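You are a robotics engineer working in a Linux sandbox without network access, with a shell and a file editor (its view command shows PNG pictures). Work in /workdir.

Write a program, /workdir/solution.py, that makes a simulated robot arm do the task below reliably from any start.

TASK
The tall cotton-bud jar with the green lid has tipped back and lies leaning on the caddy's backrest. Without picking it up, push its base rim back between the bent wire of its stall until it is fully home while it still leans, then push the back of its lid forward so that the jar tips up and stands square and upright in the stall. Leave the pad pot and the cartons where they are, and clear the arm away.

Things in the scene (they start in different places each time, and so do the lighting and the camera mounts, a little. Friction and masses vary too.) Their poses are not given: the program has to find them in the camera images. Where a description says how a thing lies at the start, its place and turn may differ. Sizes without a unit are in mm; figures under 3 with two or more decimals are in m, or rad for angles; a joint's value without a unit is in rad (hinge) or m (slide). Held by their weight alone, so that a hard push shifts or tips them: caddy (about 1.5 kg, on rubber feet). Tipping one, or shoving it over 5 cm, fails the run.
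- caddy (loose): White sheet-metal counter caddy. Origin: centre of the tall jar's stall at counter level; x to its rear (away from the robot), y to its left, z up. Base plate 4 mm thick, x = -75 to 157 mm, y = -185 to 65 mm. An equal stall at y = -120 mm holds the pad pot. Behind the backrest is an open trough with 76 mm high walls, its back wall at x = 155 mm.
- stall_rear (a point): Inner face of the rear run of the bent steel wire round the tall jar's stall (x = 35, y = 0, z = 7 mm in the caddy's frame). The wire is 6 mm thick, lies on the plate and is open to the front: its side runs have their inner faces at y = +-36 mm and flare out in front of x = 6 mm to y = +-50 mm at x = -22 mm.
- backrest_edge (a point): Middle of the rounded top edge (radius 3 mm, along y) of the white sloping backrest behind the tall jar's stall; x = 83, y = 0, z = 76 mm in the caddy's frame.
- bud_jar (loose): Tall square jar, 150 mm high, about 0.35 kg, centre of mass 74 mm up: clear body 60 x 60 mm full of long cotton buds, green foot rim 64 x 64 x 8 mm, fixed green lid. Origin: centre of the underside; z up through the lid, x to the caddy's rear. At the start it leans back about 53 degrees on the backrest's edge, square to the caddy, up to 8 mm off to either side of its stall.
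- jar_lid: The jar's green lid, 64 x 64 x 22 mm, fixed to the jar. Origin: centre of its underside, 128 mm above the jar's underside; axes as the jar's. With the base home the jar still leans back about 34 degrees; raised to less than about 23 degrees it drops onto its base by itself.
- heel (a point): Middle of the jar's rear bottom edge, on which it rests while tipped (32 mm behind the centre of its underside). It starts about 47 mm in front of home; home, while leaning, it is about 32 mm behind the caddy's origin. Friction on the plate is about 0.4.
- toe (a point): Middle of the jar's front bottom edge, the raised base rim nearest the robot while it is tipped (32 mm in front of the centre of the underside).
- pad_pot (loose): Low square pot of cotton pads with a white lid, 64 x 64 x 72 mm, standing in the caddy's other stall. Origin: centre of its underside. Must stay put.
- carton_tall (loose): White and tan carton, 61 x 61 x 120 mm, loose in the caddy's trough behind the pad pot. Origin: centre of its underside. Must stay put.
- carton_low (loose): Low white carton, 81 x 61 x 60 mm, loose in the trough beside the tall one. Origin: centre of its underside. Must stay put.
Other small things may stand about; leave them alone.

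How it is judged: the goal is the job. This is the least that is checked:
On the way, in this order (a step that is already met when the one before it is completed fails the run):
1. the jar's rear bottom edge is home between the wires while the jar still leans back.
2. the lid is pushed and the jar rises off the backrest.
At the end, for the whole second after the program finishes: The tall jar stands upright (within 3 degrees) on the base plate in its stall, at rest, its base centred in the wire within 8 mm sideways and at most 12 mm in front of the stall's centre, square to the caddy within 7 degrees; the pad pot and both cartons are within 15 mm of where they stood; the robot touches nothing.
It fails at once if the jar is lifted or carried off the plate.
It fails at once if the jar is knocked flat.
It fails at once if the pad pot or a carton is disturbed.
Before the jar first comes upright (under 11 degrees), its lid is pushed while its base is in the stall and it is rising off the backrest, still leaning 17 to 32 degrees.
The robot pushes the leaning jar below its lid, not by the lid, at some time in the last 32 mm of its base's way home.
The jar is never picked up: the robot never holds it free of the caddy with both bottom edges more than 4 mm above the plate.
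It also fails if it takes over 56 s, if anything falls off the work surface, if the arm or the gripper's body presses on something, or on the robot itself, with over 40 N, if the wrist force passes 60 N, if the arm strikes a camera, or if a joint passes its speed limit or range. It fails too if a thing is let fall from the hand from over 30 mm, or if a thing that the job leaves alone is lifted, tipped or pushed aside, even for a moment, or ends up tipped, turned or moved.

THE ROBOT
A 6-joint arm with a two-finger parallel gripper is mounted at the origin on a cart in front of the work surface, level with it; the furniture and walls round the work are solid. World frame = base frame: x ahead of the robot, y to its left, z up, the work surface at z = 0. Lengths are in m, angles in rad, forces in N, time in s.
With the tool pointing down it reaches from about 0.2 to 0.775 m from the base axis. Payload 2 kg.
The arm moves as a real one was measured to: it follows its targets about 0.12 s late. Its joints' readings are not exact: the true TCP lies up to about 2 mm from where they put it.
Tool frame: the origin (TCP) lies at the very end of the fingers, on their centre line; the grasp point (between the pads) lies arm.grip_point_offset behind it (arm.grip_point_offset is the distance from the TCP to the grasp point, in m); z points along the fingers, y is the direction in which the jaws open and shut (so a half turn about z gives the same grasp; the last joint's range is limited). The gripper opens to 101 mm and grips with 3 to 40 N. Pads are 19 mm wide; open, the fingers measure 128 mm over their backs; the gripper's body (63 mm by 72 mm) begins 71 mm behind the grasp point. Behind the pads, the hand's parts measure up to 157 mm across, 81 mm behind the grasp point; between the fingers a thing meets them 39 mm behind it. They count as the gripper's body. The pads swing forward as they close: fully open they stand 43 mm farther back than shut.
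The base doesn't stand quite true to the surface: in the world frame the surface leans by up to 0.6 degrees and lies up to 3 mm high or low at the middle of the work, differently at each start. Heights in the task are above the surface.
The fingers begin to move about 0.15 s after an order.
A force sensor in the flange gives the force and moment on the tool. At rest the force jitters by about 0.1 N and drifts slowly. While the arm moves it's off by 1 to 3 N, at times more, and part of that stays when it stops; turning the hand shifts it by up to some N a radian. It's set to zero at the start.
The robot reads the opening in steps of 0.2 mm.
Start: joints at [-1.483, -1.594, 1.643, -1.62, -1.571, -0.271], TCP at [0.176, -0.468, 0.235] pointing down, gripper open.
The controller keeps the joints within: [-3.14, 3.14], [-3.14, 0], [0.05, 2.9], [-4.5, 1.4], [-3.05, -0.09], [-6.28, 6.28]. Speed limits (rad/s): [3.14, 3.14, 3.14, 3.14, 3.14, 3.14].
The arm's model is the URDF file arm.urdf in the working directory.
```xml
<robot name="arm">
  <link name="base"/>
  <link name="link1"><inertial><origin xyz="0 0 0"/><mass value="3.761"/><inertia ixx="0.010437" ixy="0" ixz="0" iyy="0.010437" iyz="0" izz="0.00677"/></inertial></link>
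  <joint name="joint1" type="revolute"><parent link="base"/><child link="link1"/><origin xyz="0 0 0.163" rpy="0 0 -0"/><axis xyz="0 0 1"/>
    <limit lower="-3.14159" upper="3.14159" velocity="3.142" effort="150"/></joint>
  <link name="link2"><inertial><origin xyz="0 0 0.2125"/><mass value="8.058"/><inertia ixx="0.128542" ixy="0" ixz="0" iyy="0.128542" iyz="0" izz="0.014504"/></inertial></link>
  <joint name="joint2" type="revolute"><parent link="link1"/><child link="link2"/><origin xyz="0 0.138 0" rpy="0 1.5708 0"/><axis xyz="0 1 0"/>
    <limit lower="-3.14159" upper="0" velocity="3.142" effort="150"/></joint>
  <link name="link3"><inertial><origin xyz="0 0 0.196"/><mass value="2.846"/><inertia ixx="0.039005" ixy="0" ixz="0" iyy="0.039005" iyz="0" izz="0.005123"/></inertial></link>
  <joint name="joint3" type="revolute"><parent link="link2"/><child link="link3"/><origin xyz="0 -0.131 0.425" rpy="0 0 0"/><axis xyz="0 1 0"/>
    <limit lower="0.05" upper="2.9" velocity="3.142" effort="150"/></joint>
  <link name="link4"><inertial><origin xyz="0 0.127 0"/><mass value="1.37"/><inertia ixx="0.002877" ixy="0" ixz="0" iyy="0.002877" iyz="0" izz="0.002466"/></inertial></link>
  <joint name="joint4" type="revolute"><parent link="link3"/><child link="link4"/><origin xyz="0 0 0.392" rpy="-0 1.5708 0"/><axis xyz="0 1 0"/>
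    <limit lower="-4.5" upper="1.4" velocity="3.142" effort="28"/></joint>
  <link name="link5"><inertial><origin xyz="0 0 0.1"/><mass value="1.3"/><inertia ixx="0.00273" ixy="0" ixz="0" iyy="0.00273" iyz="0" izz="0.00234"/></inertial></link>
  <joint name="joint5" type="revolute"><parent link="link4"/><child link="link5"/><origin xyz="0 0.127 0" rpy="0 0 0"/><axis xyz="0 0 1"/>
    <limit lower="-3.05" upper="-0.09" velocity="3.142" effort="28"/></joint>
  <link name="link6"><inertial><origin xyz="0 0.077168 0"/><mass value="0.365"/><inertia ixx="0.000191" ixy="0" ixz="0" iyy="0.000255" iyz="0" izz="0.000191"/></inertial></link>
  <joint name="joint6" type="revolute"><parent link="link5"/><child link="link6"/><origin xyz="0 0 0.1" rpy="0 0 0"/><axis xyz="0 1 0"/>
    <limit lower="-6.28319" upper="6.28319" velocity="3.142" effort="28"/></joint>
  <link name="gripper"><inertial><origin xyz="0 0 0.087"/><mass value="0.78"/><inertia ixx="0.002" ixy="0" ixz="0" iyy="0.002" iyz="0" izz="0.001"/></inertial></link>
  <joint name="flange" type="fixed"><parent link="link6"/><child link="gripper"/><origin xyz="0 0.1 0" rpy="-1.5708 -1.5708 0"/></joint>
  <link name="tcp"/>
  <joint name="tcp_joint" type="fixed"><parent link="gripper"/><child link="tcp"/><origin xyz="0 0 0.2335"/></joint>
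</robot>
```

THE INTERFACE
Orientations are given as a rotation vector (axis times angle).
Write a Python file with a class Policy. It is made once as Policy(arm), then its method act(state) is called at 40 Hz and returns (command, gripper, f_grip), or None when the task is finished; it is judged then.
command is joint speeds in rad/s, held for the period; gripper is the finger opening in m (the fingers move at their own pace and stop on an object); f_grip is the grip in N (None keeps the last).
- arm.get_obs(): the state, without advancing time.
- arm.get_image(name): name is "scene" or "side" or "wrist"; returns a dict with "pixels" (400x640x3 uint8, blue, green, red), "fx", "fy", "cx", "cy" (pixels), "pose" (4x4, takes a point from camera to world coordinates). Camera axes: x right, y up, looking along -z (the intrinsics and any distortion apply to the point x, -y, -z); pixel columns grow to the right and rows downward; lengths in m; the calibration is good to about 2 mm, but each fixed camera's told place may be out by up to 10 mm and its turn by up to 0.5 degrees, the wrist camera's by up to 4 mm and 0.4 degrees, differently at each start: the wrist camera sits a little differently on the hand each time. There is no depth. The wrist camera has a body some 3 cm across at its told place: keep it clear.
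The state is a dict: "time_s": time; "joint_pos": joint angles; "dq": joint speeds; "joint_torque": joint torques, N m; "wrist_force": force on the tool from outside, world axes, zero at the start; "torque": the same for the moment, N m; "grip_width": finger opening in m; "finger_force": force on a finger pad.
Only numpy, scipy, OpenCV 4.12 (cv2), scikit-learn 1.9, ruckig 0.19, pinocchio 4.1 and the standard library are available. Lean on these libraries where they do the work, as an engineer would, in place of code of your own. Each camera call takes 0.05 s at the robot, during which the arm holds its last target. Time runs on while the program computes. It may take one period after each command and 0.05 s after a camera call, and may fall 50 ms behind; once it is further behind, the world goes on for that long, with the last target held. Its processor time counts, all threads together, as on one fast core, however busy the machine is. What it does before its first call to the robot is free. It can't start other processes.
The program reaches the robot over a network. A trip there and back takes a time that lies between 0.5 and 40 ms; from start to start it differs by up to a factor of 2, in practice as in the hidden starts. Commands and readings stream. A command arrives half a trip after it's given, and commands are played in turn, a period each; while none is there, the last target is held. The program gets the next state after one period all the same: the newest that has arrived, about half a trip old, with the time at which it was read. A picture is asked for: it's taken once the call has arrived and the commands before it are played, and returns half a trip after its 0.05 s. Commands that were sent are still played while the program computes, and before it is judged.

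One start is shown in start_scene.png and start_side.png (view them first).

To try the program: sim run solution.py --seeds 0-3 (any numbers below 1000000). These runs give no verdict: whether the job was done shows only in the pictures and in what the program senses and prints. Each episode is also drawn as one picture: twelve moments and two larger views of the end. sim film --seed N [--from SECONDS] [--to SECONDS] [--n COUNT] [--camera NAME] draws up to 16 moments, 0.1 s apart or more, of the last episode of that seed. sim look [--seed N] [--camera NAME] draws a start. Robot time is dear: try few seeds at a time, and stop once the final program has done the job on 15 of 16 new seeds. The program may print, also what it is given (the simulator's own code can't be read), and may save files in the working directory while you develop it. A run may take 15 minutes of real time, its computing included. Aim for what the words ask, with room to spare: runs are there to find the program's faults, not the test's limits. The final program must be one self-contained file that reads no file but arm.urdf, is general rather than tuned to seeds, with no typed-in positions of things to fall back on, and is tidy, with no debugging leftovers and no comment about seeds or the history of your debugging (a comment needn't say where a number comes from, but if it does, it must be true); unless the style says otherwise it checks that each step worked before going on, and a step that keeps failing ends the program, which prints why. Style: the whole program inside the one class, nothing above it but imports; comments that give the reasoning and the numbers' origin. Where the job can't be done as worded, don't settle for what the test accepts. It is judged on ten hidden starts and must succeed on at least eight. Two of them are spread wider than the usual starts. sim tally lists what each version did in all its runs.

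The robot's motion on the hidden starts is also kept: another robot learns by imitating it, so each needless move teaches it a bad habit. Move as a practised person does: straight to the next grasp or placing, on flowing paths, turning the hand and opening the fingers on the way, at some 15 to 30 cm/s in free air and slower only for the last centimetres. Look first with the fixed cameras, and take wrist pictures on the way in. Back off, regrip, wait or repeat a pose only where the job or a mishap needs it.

View /workdir/start_scene.png

View /workdir/start_side.png

```bash
cd /workdir; ls -la; cat arm.urdf | head -5; sim --help; nproc; python3 -V
```

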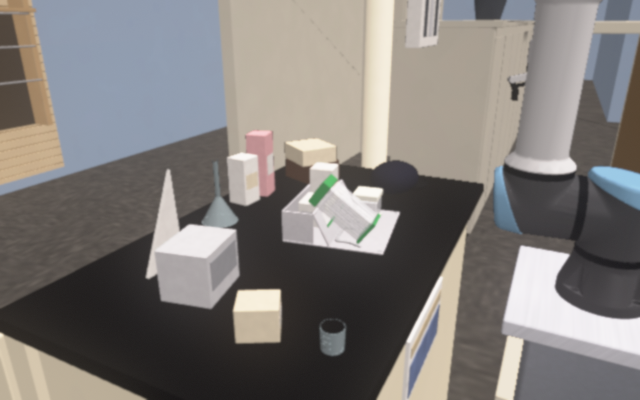

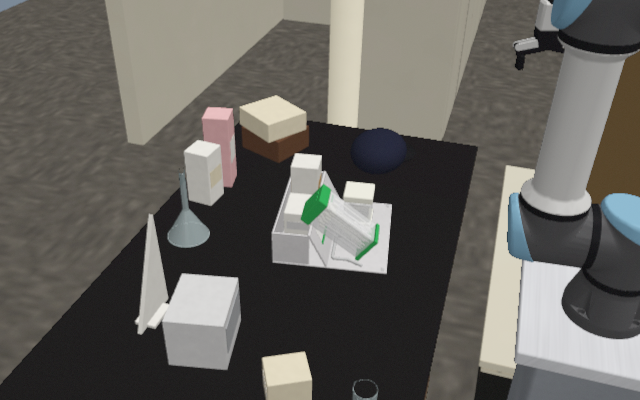

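```text
total 572
drwxr-xr-x  3 agent agent   4096 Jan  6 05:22 .
drwxr-xr-x 23 root  root    4096 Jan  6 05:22 ..
-rw-r--r--  1 agent agent   2854 Jan  1  1970 arm.urdf
drwxr-xr-x  2 agent agent   4096 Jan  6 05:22 pics
-rw-r--r--  1 agent agent 248965 Jan  1  1970 start_scene.png
-rw-r--r--  1 agent agent 316885 Jan  1  1970 start_side.png
<robot name="arm">
  <link name="base"/>
  <link name="link1"><inertial><origin xyz="0 0 0"/><mass value="3.761"/><inertia ixx="0.010437" ixy="0" ixz="0" iyy="0.010437" iyz="0" izz="0.00677"/></inertial></link>
  <joint name="joint1" type="revolute"><parent link="base"/><child link="link1"/><origin xyz="0 0 0.163" rpy="0 0 -0"/><axis xyz="0 0 1"/>
    <limit lower="-3.14159" upper="3.14159" velocity="3.142" effort="150"/></joint>
usage: sim [-h] {run,look,film,tally} ...

positional arguments:
  {run,look,film,tally}

options:
  -h, --help            show this help message and exit
4
Python 3.13.15
```

```bash
cd /workdir; for c in run look film tally; do sim $c --help; done; ls pics; sim look --seed 1; sim look --seed 2 --camera wrist; python3 -c "import mujoco" ; pip list 2>/dev/null
```

```text
usage: sim run [-h] [--seeds SEEDS] [--film] program

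positional arguments:
  program

options:
  -h, --help     show this help message and exit
  --seeds SEEDS
  --film
usage: sim look [-h] [--seed SEED] [--camera CAMERA]

options:
  -h, --help       show this help message and exit
  --seed SEED
  --camera CAMERA
usage: sim film [-h] [--seed SEED] [--from START] [--to STOP] [--n N]
                [--camera CAMERA]

options:
  -h, --help       show this help message and exit
  --seed SEED
  --from START
  --to STOP
  --n N
  --camera CAMERA
usage: sim tally [-h] [program]

positional arguments:
  program

options:
  -h, --help  show this help message and exit
picture: /workdir/pics/look_1.png
picture: /workdir/pics/look_2.png
```

```bash
cd /workdir; cat > cap.py <<'E'
import numpy as np, pickle, time, os
class Policy:
    def __init__(s, arm):
        s.arm=arm
        print([a for a in dir(arm) if not a.startswith('_')], arm.grip_point_offset)
    def act(s, st):
        d={n:s.arm.get_image(n) for n in ('scene','side','wrist')}
        d['st']=st
        k=len(os.listdir('data'))
        pickle.dump(d,open(f'data/s{k}.pkl','wb'))
        print(k, st)
        for n in ('scene','side','wrist'):
            print(n,{a:(np.round(b,4) if a=='pose' else b) for a,b in d[n].items() if a!='pixels'})
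        return None
E
mkdir -p data; sim run cap.py --seeds 0-1; ls data
```

View /workdir/pics/look_1.png

View /workdir/pics/look_2.png

```text
seed 0: ran (1.46 s)
  peaks (forces smoothed over 0.04 s; joint_speed as a share of its limit): {'wrist_N': 0.03, 'joint_speed': 0.0}
  printed:
    ['MotionError', 'get_image', 'get_obs', 'grip_point_offset'] 0.015
    1 {'time_s': 0.0, 'joint_pos': array([-1.483296, -1.5939  ,  1.6434  , -1.6203  , -1.5708  , -0.271308]), 'dq': array([ 0.00064404, -0.00037001, -0.00170314, -0.00015971, -0.00107613,
           -0.00018357]), 'joint_torque': array([-6.51417074e-02, -2.11919066e+01, -2.25158972e+01, -2.43586582e+00,
           -5.68646248e-03,  1.29523967e-02]), 'wrist_force': array([0., 0., 0.]), 'torque': array([-2.99880770e-05, -4.21941824e-04,  2.55236997e-04]), 'finger_force': 0.0, 'grip_width': 0.1008}
    scene {'fx': 471.6144392947235, 'fy': 471.6144392947235, 'cx': 314.6009089685007, 'cy': 198.4427484482757, 'pose': array([[-0.9027,  0.134 , -0.4088,  0.1094],
           [-0.4294, -0.3363,  0.8381,  0.8648],
           [-0.0252,  0.9322,  0.3611,  0.4757],
           [ 0.    ,  0.    ,  0.    ,  1.    ]])}
    side {'fx': 655.9342654494512, 'fy': 655.9342654494512, 'cx': 312.2681196418075, 'cy': 207.0063567808022, 'pose': array([[-0.9584,  0.1509, -0.2424,  0.242 ],
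           [-0.2853, -0.5384,  0.7929,  1.0239],
           [-0.0108,  0.829 ,  0.5591,  0.8314],
           [ 0.    ,  0.    ,  0.    ,  1.    ]])}
    wrist {'fx': 352.6894776879426, 'fy': 352.6894776879426, 'cx': 313.86958409007445, 'cy': 201.96271151001844, 'pose': array([[-9.359e-01,  3.272e-01,  1.302e-01,  2.218e-01],
           [-3.522e-01, -8.701e-01, -3.448e-01, -5.384e-01],
           [ 5.000e-04, -3.685e-01,  9.296e-01,  4.078e-01],
           [ 0.000e+00,  0.000e+00,  0.000e+00,  1.000e+00]])}
seed 1: ran (1.46 s)
  peaks (forces smoothed over 0.04 s; joint_speed as a share of its limit): {'wrist_N': 0.02, 'joint_speed': 0.0}
  printed:
    ['MotionError', 'get_image', 'get_obs', 'grip_point_offset'] 0.015
    0 {'time_s': 0.0, 'joint_pos': array([-1.483296, -1.5939  ,  1.6434  , -1.6203  , -1.5708  , -0.271296]), 'dq': array([-0.00059   ,  0.00035833, -0.00155715, -0.00010841,  0.00127747,
            0.00115316]), 'joint_torque': array([  0.21376863, -21.45960622, -22.48470019,  -2.42194498,
             0.04471599,   0.02998291]), 'wrist_force': array([0., 0., 0.]), 'torque': array([0.00489055, 0.00326018, 0.00184281]), 'finger_force': 0.0, 'grip_width': 0.1008}
    scene {'fx': 471.6144392947235, 'fy': 471.6144392947235, 'cx': 314.6009089685007, 'cy': 198.4427484482757, 'pose': array([[-0.8848,  0.1715, -0.4332,  0.1311],
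           [-0.4659, -0.3217,  0.8243,  0.8873],
           [ 0.002 ,  0.9312,  0.3646,  0.4699],
           [ 0.    ,  0.    ,  0.    ,  1.    ]])}
    side {'fx': 655.9342654494512, 'fy': 655.9342654494512, 'cx': 312.2681196418075, 'cy': 207.0063567808022, 'pose': array([[-0.9637,  0.1545, -0.2178,  0.2666],
           [-0.267 , -0.5469,  0.7934,  1.0335],
           [ 0.0035,  0.8228,  0.5683,  0.8484],
           [ 0.    ,  0.    ,  0.    ,  1.    ]])}
    wrist {'fx': 352.6894776879426, 'fy': 352.6894776879426, 'cx': 313.86958409007445, 'cy': 201.96271151001844, 'pose': array([[-9.359e-01,  3.272e-01,  1.302e-01,  2.218e-01],
           [-3.522e-01, -8.701e-01, -3.448e-01, -5.384e-01],
           [ 5.000e-04, -3.685e-01,  9.296e-01,  4.078e-01],
           [ 0.000e+00,  0.000e+00,  0.000e+00,  1.000e+00]])}
2 run
s0.pkl
s1.pkl
```

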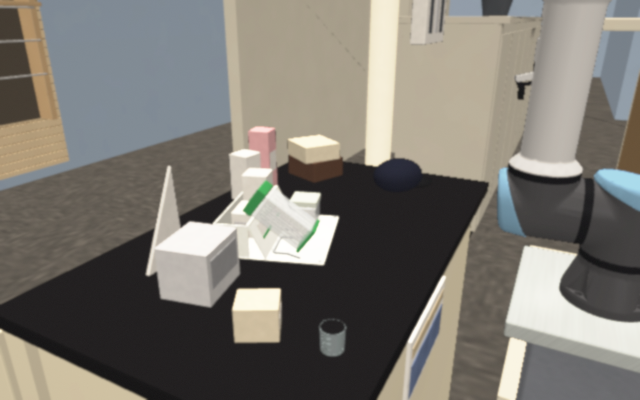

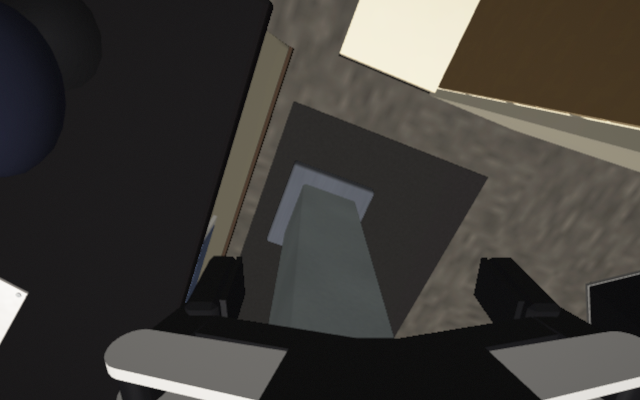

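```bash
cd /workdir; for s in $(seq 0 23); do sim look --seed $s --camera side >/dev/null; cp pics/look_$s.png data/side_$s.png; done
python3 - <<'E'
import cv2,numpy as np
ims=[cv2.imread(f'data/side_{s}.png') for s in range(24)]
print(ims[0].shape)
ims=[i[90:350,130:480] for i in ims]
cv2.imwrite('m.png',np.vstack([np.hstack(ims[i*5:i*5+5]) for i in range(4)]))
i=cv2.imread('start_side.png')[140:290,250:410]
cv2.imwrite('z.png',cv2.resize(i,None,fx=6,fy=6,interpolation=cv2.INTER_CUBIC))
E
```

View /workdir/m.png

View /workdir/z.png

```text
cp: cannot stat 'pics/look_0.png': No such file or directory
[ WARN:0@0.007] global loadsave.cpp:275 findDecoder imread_('data/side_0.png'): can't open/read file: check file path/integrity
Traceback (most recent call last):
  File "<stdin>", line 3, in <module>
AttributeError: 'NoneType' object has no attribute 'shape'
```

```text
The path /workdir/m.png does not exist. Please provide a valid path.
```

```text
The path /workdir/z.png does not exist. Please provide a valid path.
```

```bash
cd /workdir; ls pics data; sim look --seed 0 --camera side; cp start_side.png data/side_0.png
python3 - <<'E'
import cv2,numpy as np
ims=[cv2.imread(f'data/side_{s}.png') for s in range(24)]
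print(ims[1].shape)
ims=[i[90:350,130:480] for i in ims]
cv2.imwrite('m.png',np.vstack([np.hstack(ims[i*5:i*5+5]) for i in range(4)]))
i=cv2.imread('start_side.png')[140:290,250:410]
cv2.imwrite('z.png',cv2.resize(i,None,fx=6,fy=6,interpolation=cv2.INTER_CUBIC))
E
```

View /workdir/m.png

View /workdir/z.png

```text
data:
s0.pkl
s1.pkl
side_1.png
side_10.png
side_11.png
side_12.png
side_13.png
side_14.png
side_15.png
side_16.png
side_17.png
side_18.png
side_19.png
side_2.png
side_20.png
side_21.png
side_22.png
side_23.png
side_3.png
side_4.png
side_5.png
side_6.png
side_7.png
side_8.png
side_9.png

pics:
look_1.png
look_10.png
look_11.png
look_12.png
look_13.png
look_14.png
look_15.png
look_16.png
look_17.png
look_18.png
look_19.png
look_2.png
look_20.png
look_21.png
look_22.png
look_23.png
look_24.png
look_25.png
look_26.png
look_3.png
look_4.png
look_5.png
look_6.png
look_7.png
look_8.png
look_9.png
picture: /workdir/pics/look_27.png
(400, 640, 3)
```

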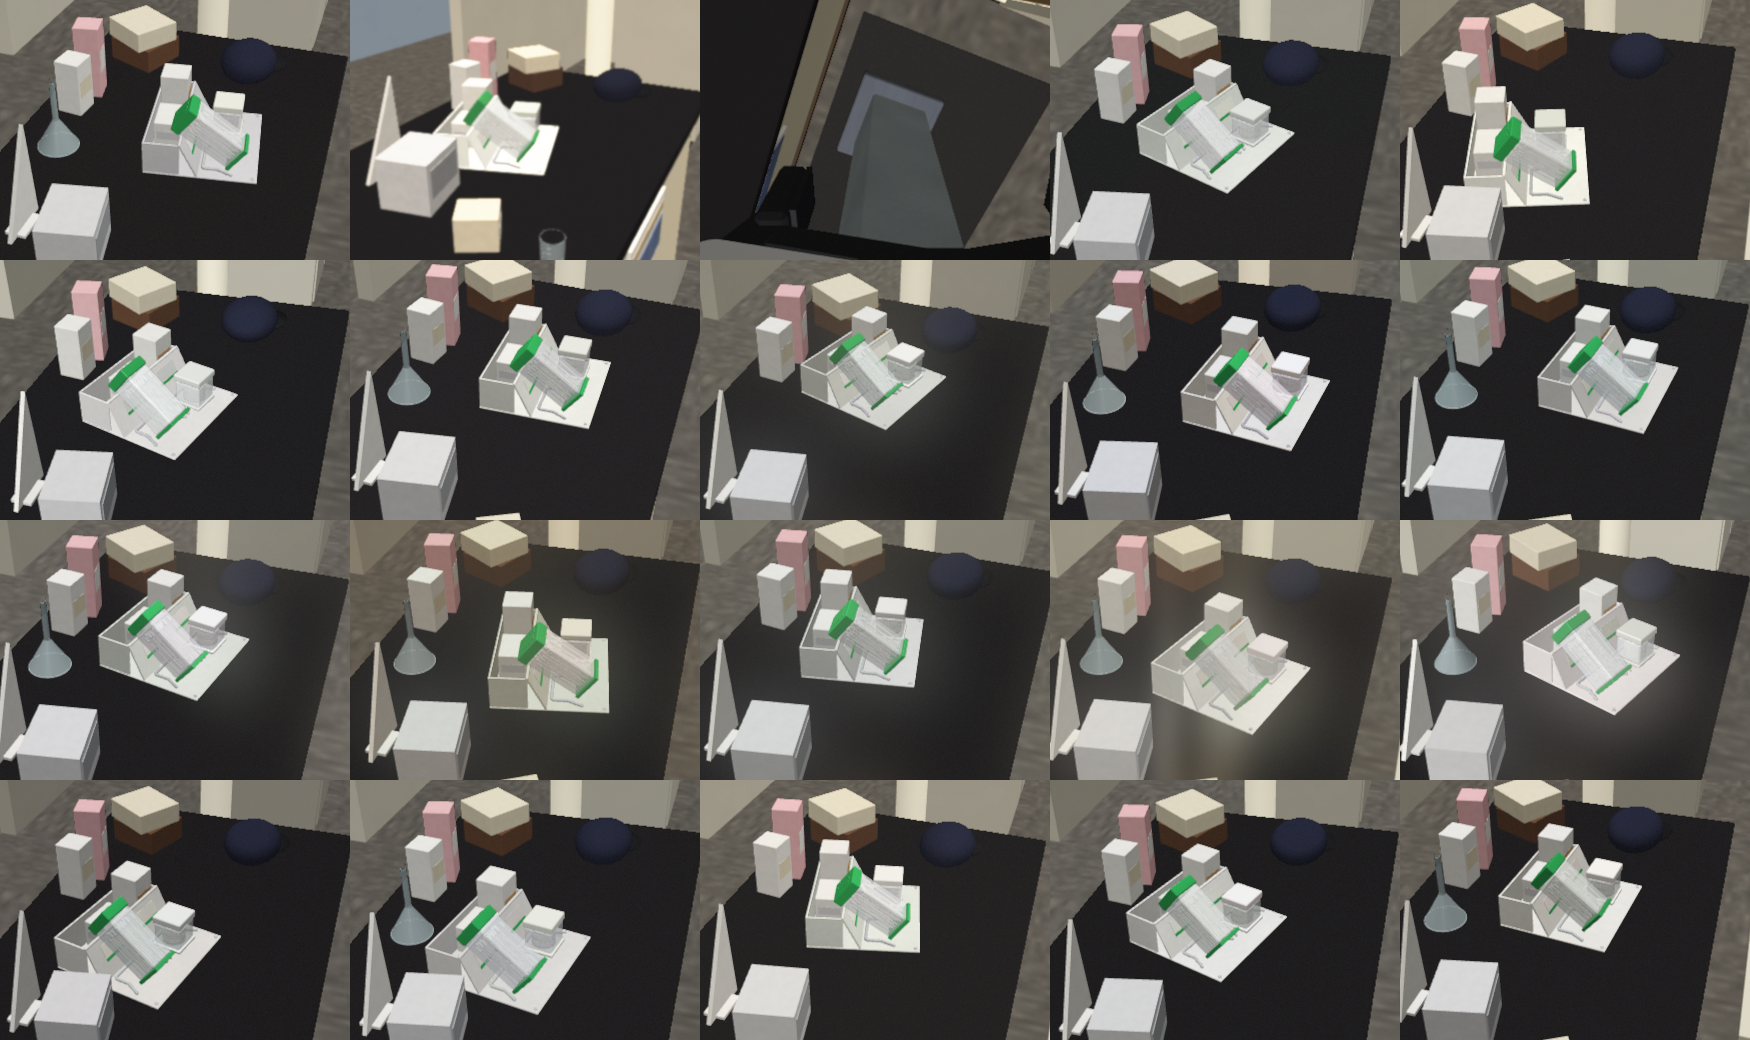

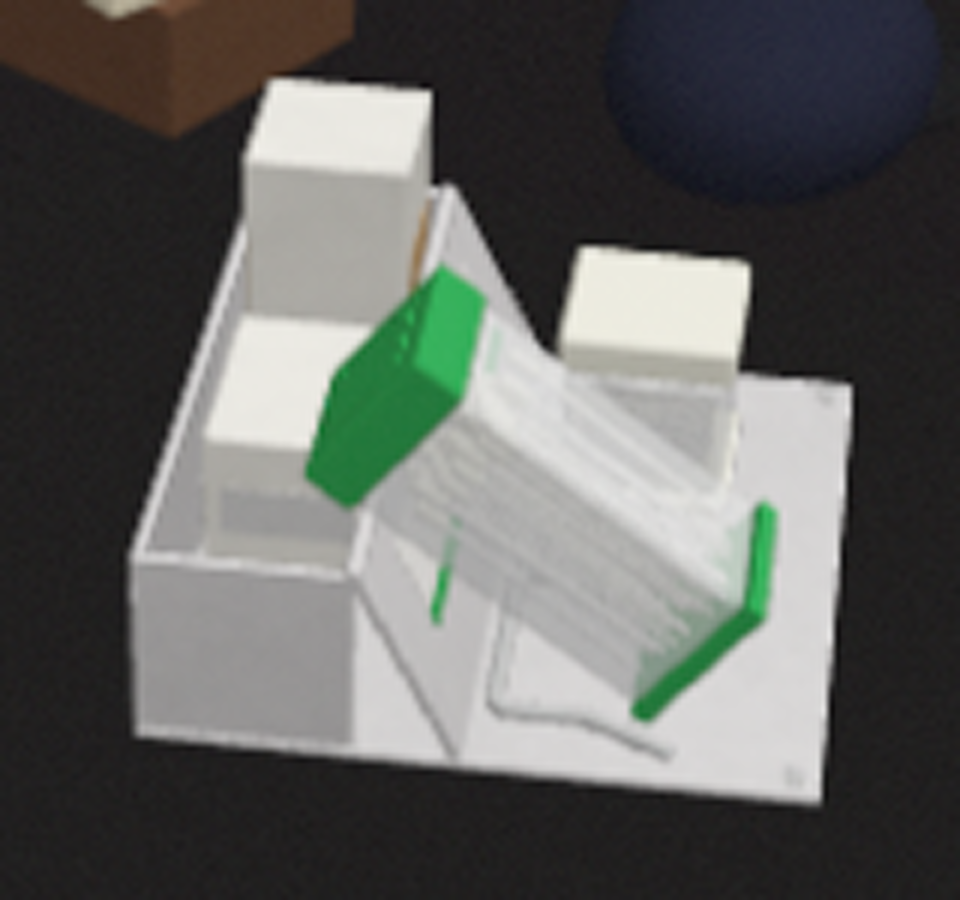

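```bash
cd /workdir; cat > t1.py <<'E'
import cv2,numpy as np,pickle,pinocchio as pin
m=pin.buildModelFromUrdf('arm.urdf');d=m.createData();f=m.getFrameId('tcp')
rows=[]
for k in (0,1):
    D=pickle.load(open(f'data/s{k}.pkl','rb'))
    pin.framesForwardKinematics(m,d,D['st']['joint_pos']);T=d.oMf[f].homogeneous
    print(T.round(4));print((np.linalg.inv(T)@D['wrist']['pose']).round(4))
    r=[]
    for n in('scene','side'):
        I=D[n];p=I['pixels'].astype(np.float32)
        g=(p[...,1]-np.maximum(p[...,0],p[...,2]))
        N,l,s,c=cv2.connectedComponentsWithStats((g>20).astype(np.uint8))
        for i in range(1,N):
            if s[i,4]<15: continue
            v=I['pose'][:3,:3]@[(c[i,0]-I['cx'])/I['fx'],-(c[i,1]-I['cy'])/I['fy'],-1];o=I['pose'][:3,3]
            print(n,s[i],[(o+v*(z-o[2])/v[2]).round(3) for z in(.113,.04)],p[l==i].mean(0))
        r+= [I['pixels'][140:290,200:410],cv2.cvtColor(np.clip(g*3,0,255).astype(np.uint8),cv2.COLOR_GRAY2BGR)[140:290,200:410]]
    rows.append(np.hstack(r))
cv2.imwrite('m.png',cv2.resize(np.vstack(rows),None,fx=2,fy=2))
E
python3 t1.py
```

View /workdir/m.png

```text
[[ 0.3512 -0.9363 -0.      0.1756]
 [-0.9363 -0.3512  0.     -0.4681]
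 [-0.      0.     -1.      0.235 ]
 [ 0.      0.      0.      1.    ]]
[[ 1.100e-03  9.296e-01  3.685e-01  8.200e-02]
 [ 1.000e+00 -8.000e-04 -8.000e-04 -1.860e-02]
 [-5.000e-04  3.685e-01 -9.296e-01 -1.728e-01]
 [ 0.000e+00  0.000e+00  0.000e+00  1.000e+00]]
scene [243 180  30  36 407] [array([0.664, 0.13 , 0.113]), array([ 0.773, -0.025,  0.04 ])] [ 94.530716 155.09583   84.69779 ]
scene [296 219  24  33 178] [array([0.483, 0.241, 0.113]), array([0.555, 0.108, 0.04 ])] [125.544945 173.88202  122.41011 ]
scene [263 228   7  10  30] [array([0.554, 0.265, 0.113]), array([0.641, 0.138, 0.04 ])] [138.63333 178.2     143.66667]
side [223 206  29  46 790] [array([0.666, 0.114, 0.113]), array([0.705, 0.022, 0.04 ])] [ 76.146835 145.72911   52.373417]
side [285 240  22  41 265] [array([0.528, 0.177, 0.113]), array([0.554, 0.092, 0.04 ])] [ 99.20377 154.05283  83.64529]
side [248 258   3  13  29] [array([0.609, 0.206, 0.113]), array([0.643, 0.124, 0.04 ])] [103.86207  152.06897   95.655174]
[[ 0.3512 -0.9363 -0.      0.1756]
 [-0.9363 -0.3512  0.     -0.4681]
 [-0.      0.     -1.      0.235 ]
 [ 0.      0.      0.      1.    ]]
[[ 1.100e-03  9.296e-01  3.685e-01  8.200e-02]
 [ 1.000e+00 -8.000e-04 -8.000e-04 -1.860e-02]
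 [-5.000e-04  3.685e-01 -9.296e-01 -1.728e-01]
 [ 0.000e+00  0.000e+00  0.000e+00  1.000e+00]]
scene [254 170  33  28 346] [array([ 0.675, -0.044,  0.113]), array([ 0.788, -0.227,  0.04 ])] [ 91.70809 138.4682   84.66185]
scene [307 201   9   5  21] [array([0.515, 0.051, 0.113]), array([ 0.597, -0.113,  0.04 ])] [144.57143 174.42857 143.42857]
scene [288 216  31  25 321] [array([0.477, 0.165, 0.113]), array([0.551, 0.024, 0.04 ])] [ 93.3271   127.91901   88.205605]
side [244 180  38  36 484] [array([ 0.661, -0.004,  0.113]), array([ 0.704, -0.108,  0.04 ])] [ 78.46281 141.0186   53.46281]
side [300 202  10   9  35] [array([0.569, 0.007, 0.113]), array([ 0.602, -0.097,  0.04 ])] [103.685715 152.71428   89.      ]
side [289 232  35  32 186] [array([0.527, 0.133, 0.113]), array([0.555, 0.042, 0.04 ])] [ 86.96774 143.92473  64.98925]
side [264 234   5   5  15] [array([0.609, 0.119, 0.113]), array([0.646, 0.027, 0.04 ])] [ 98.4 148.6  83. ]
```

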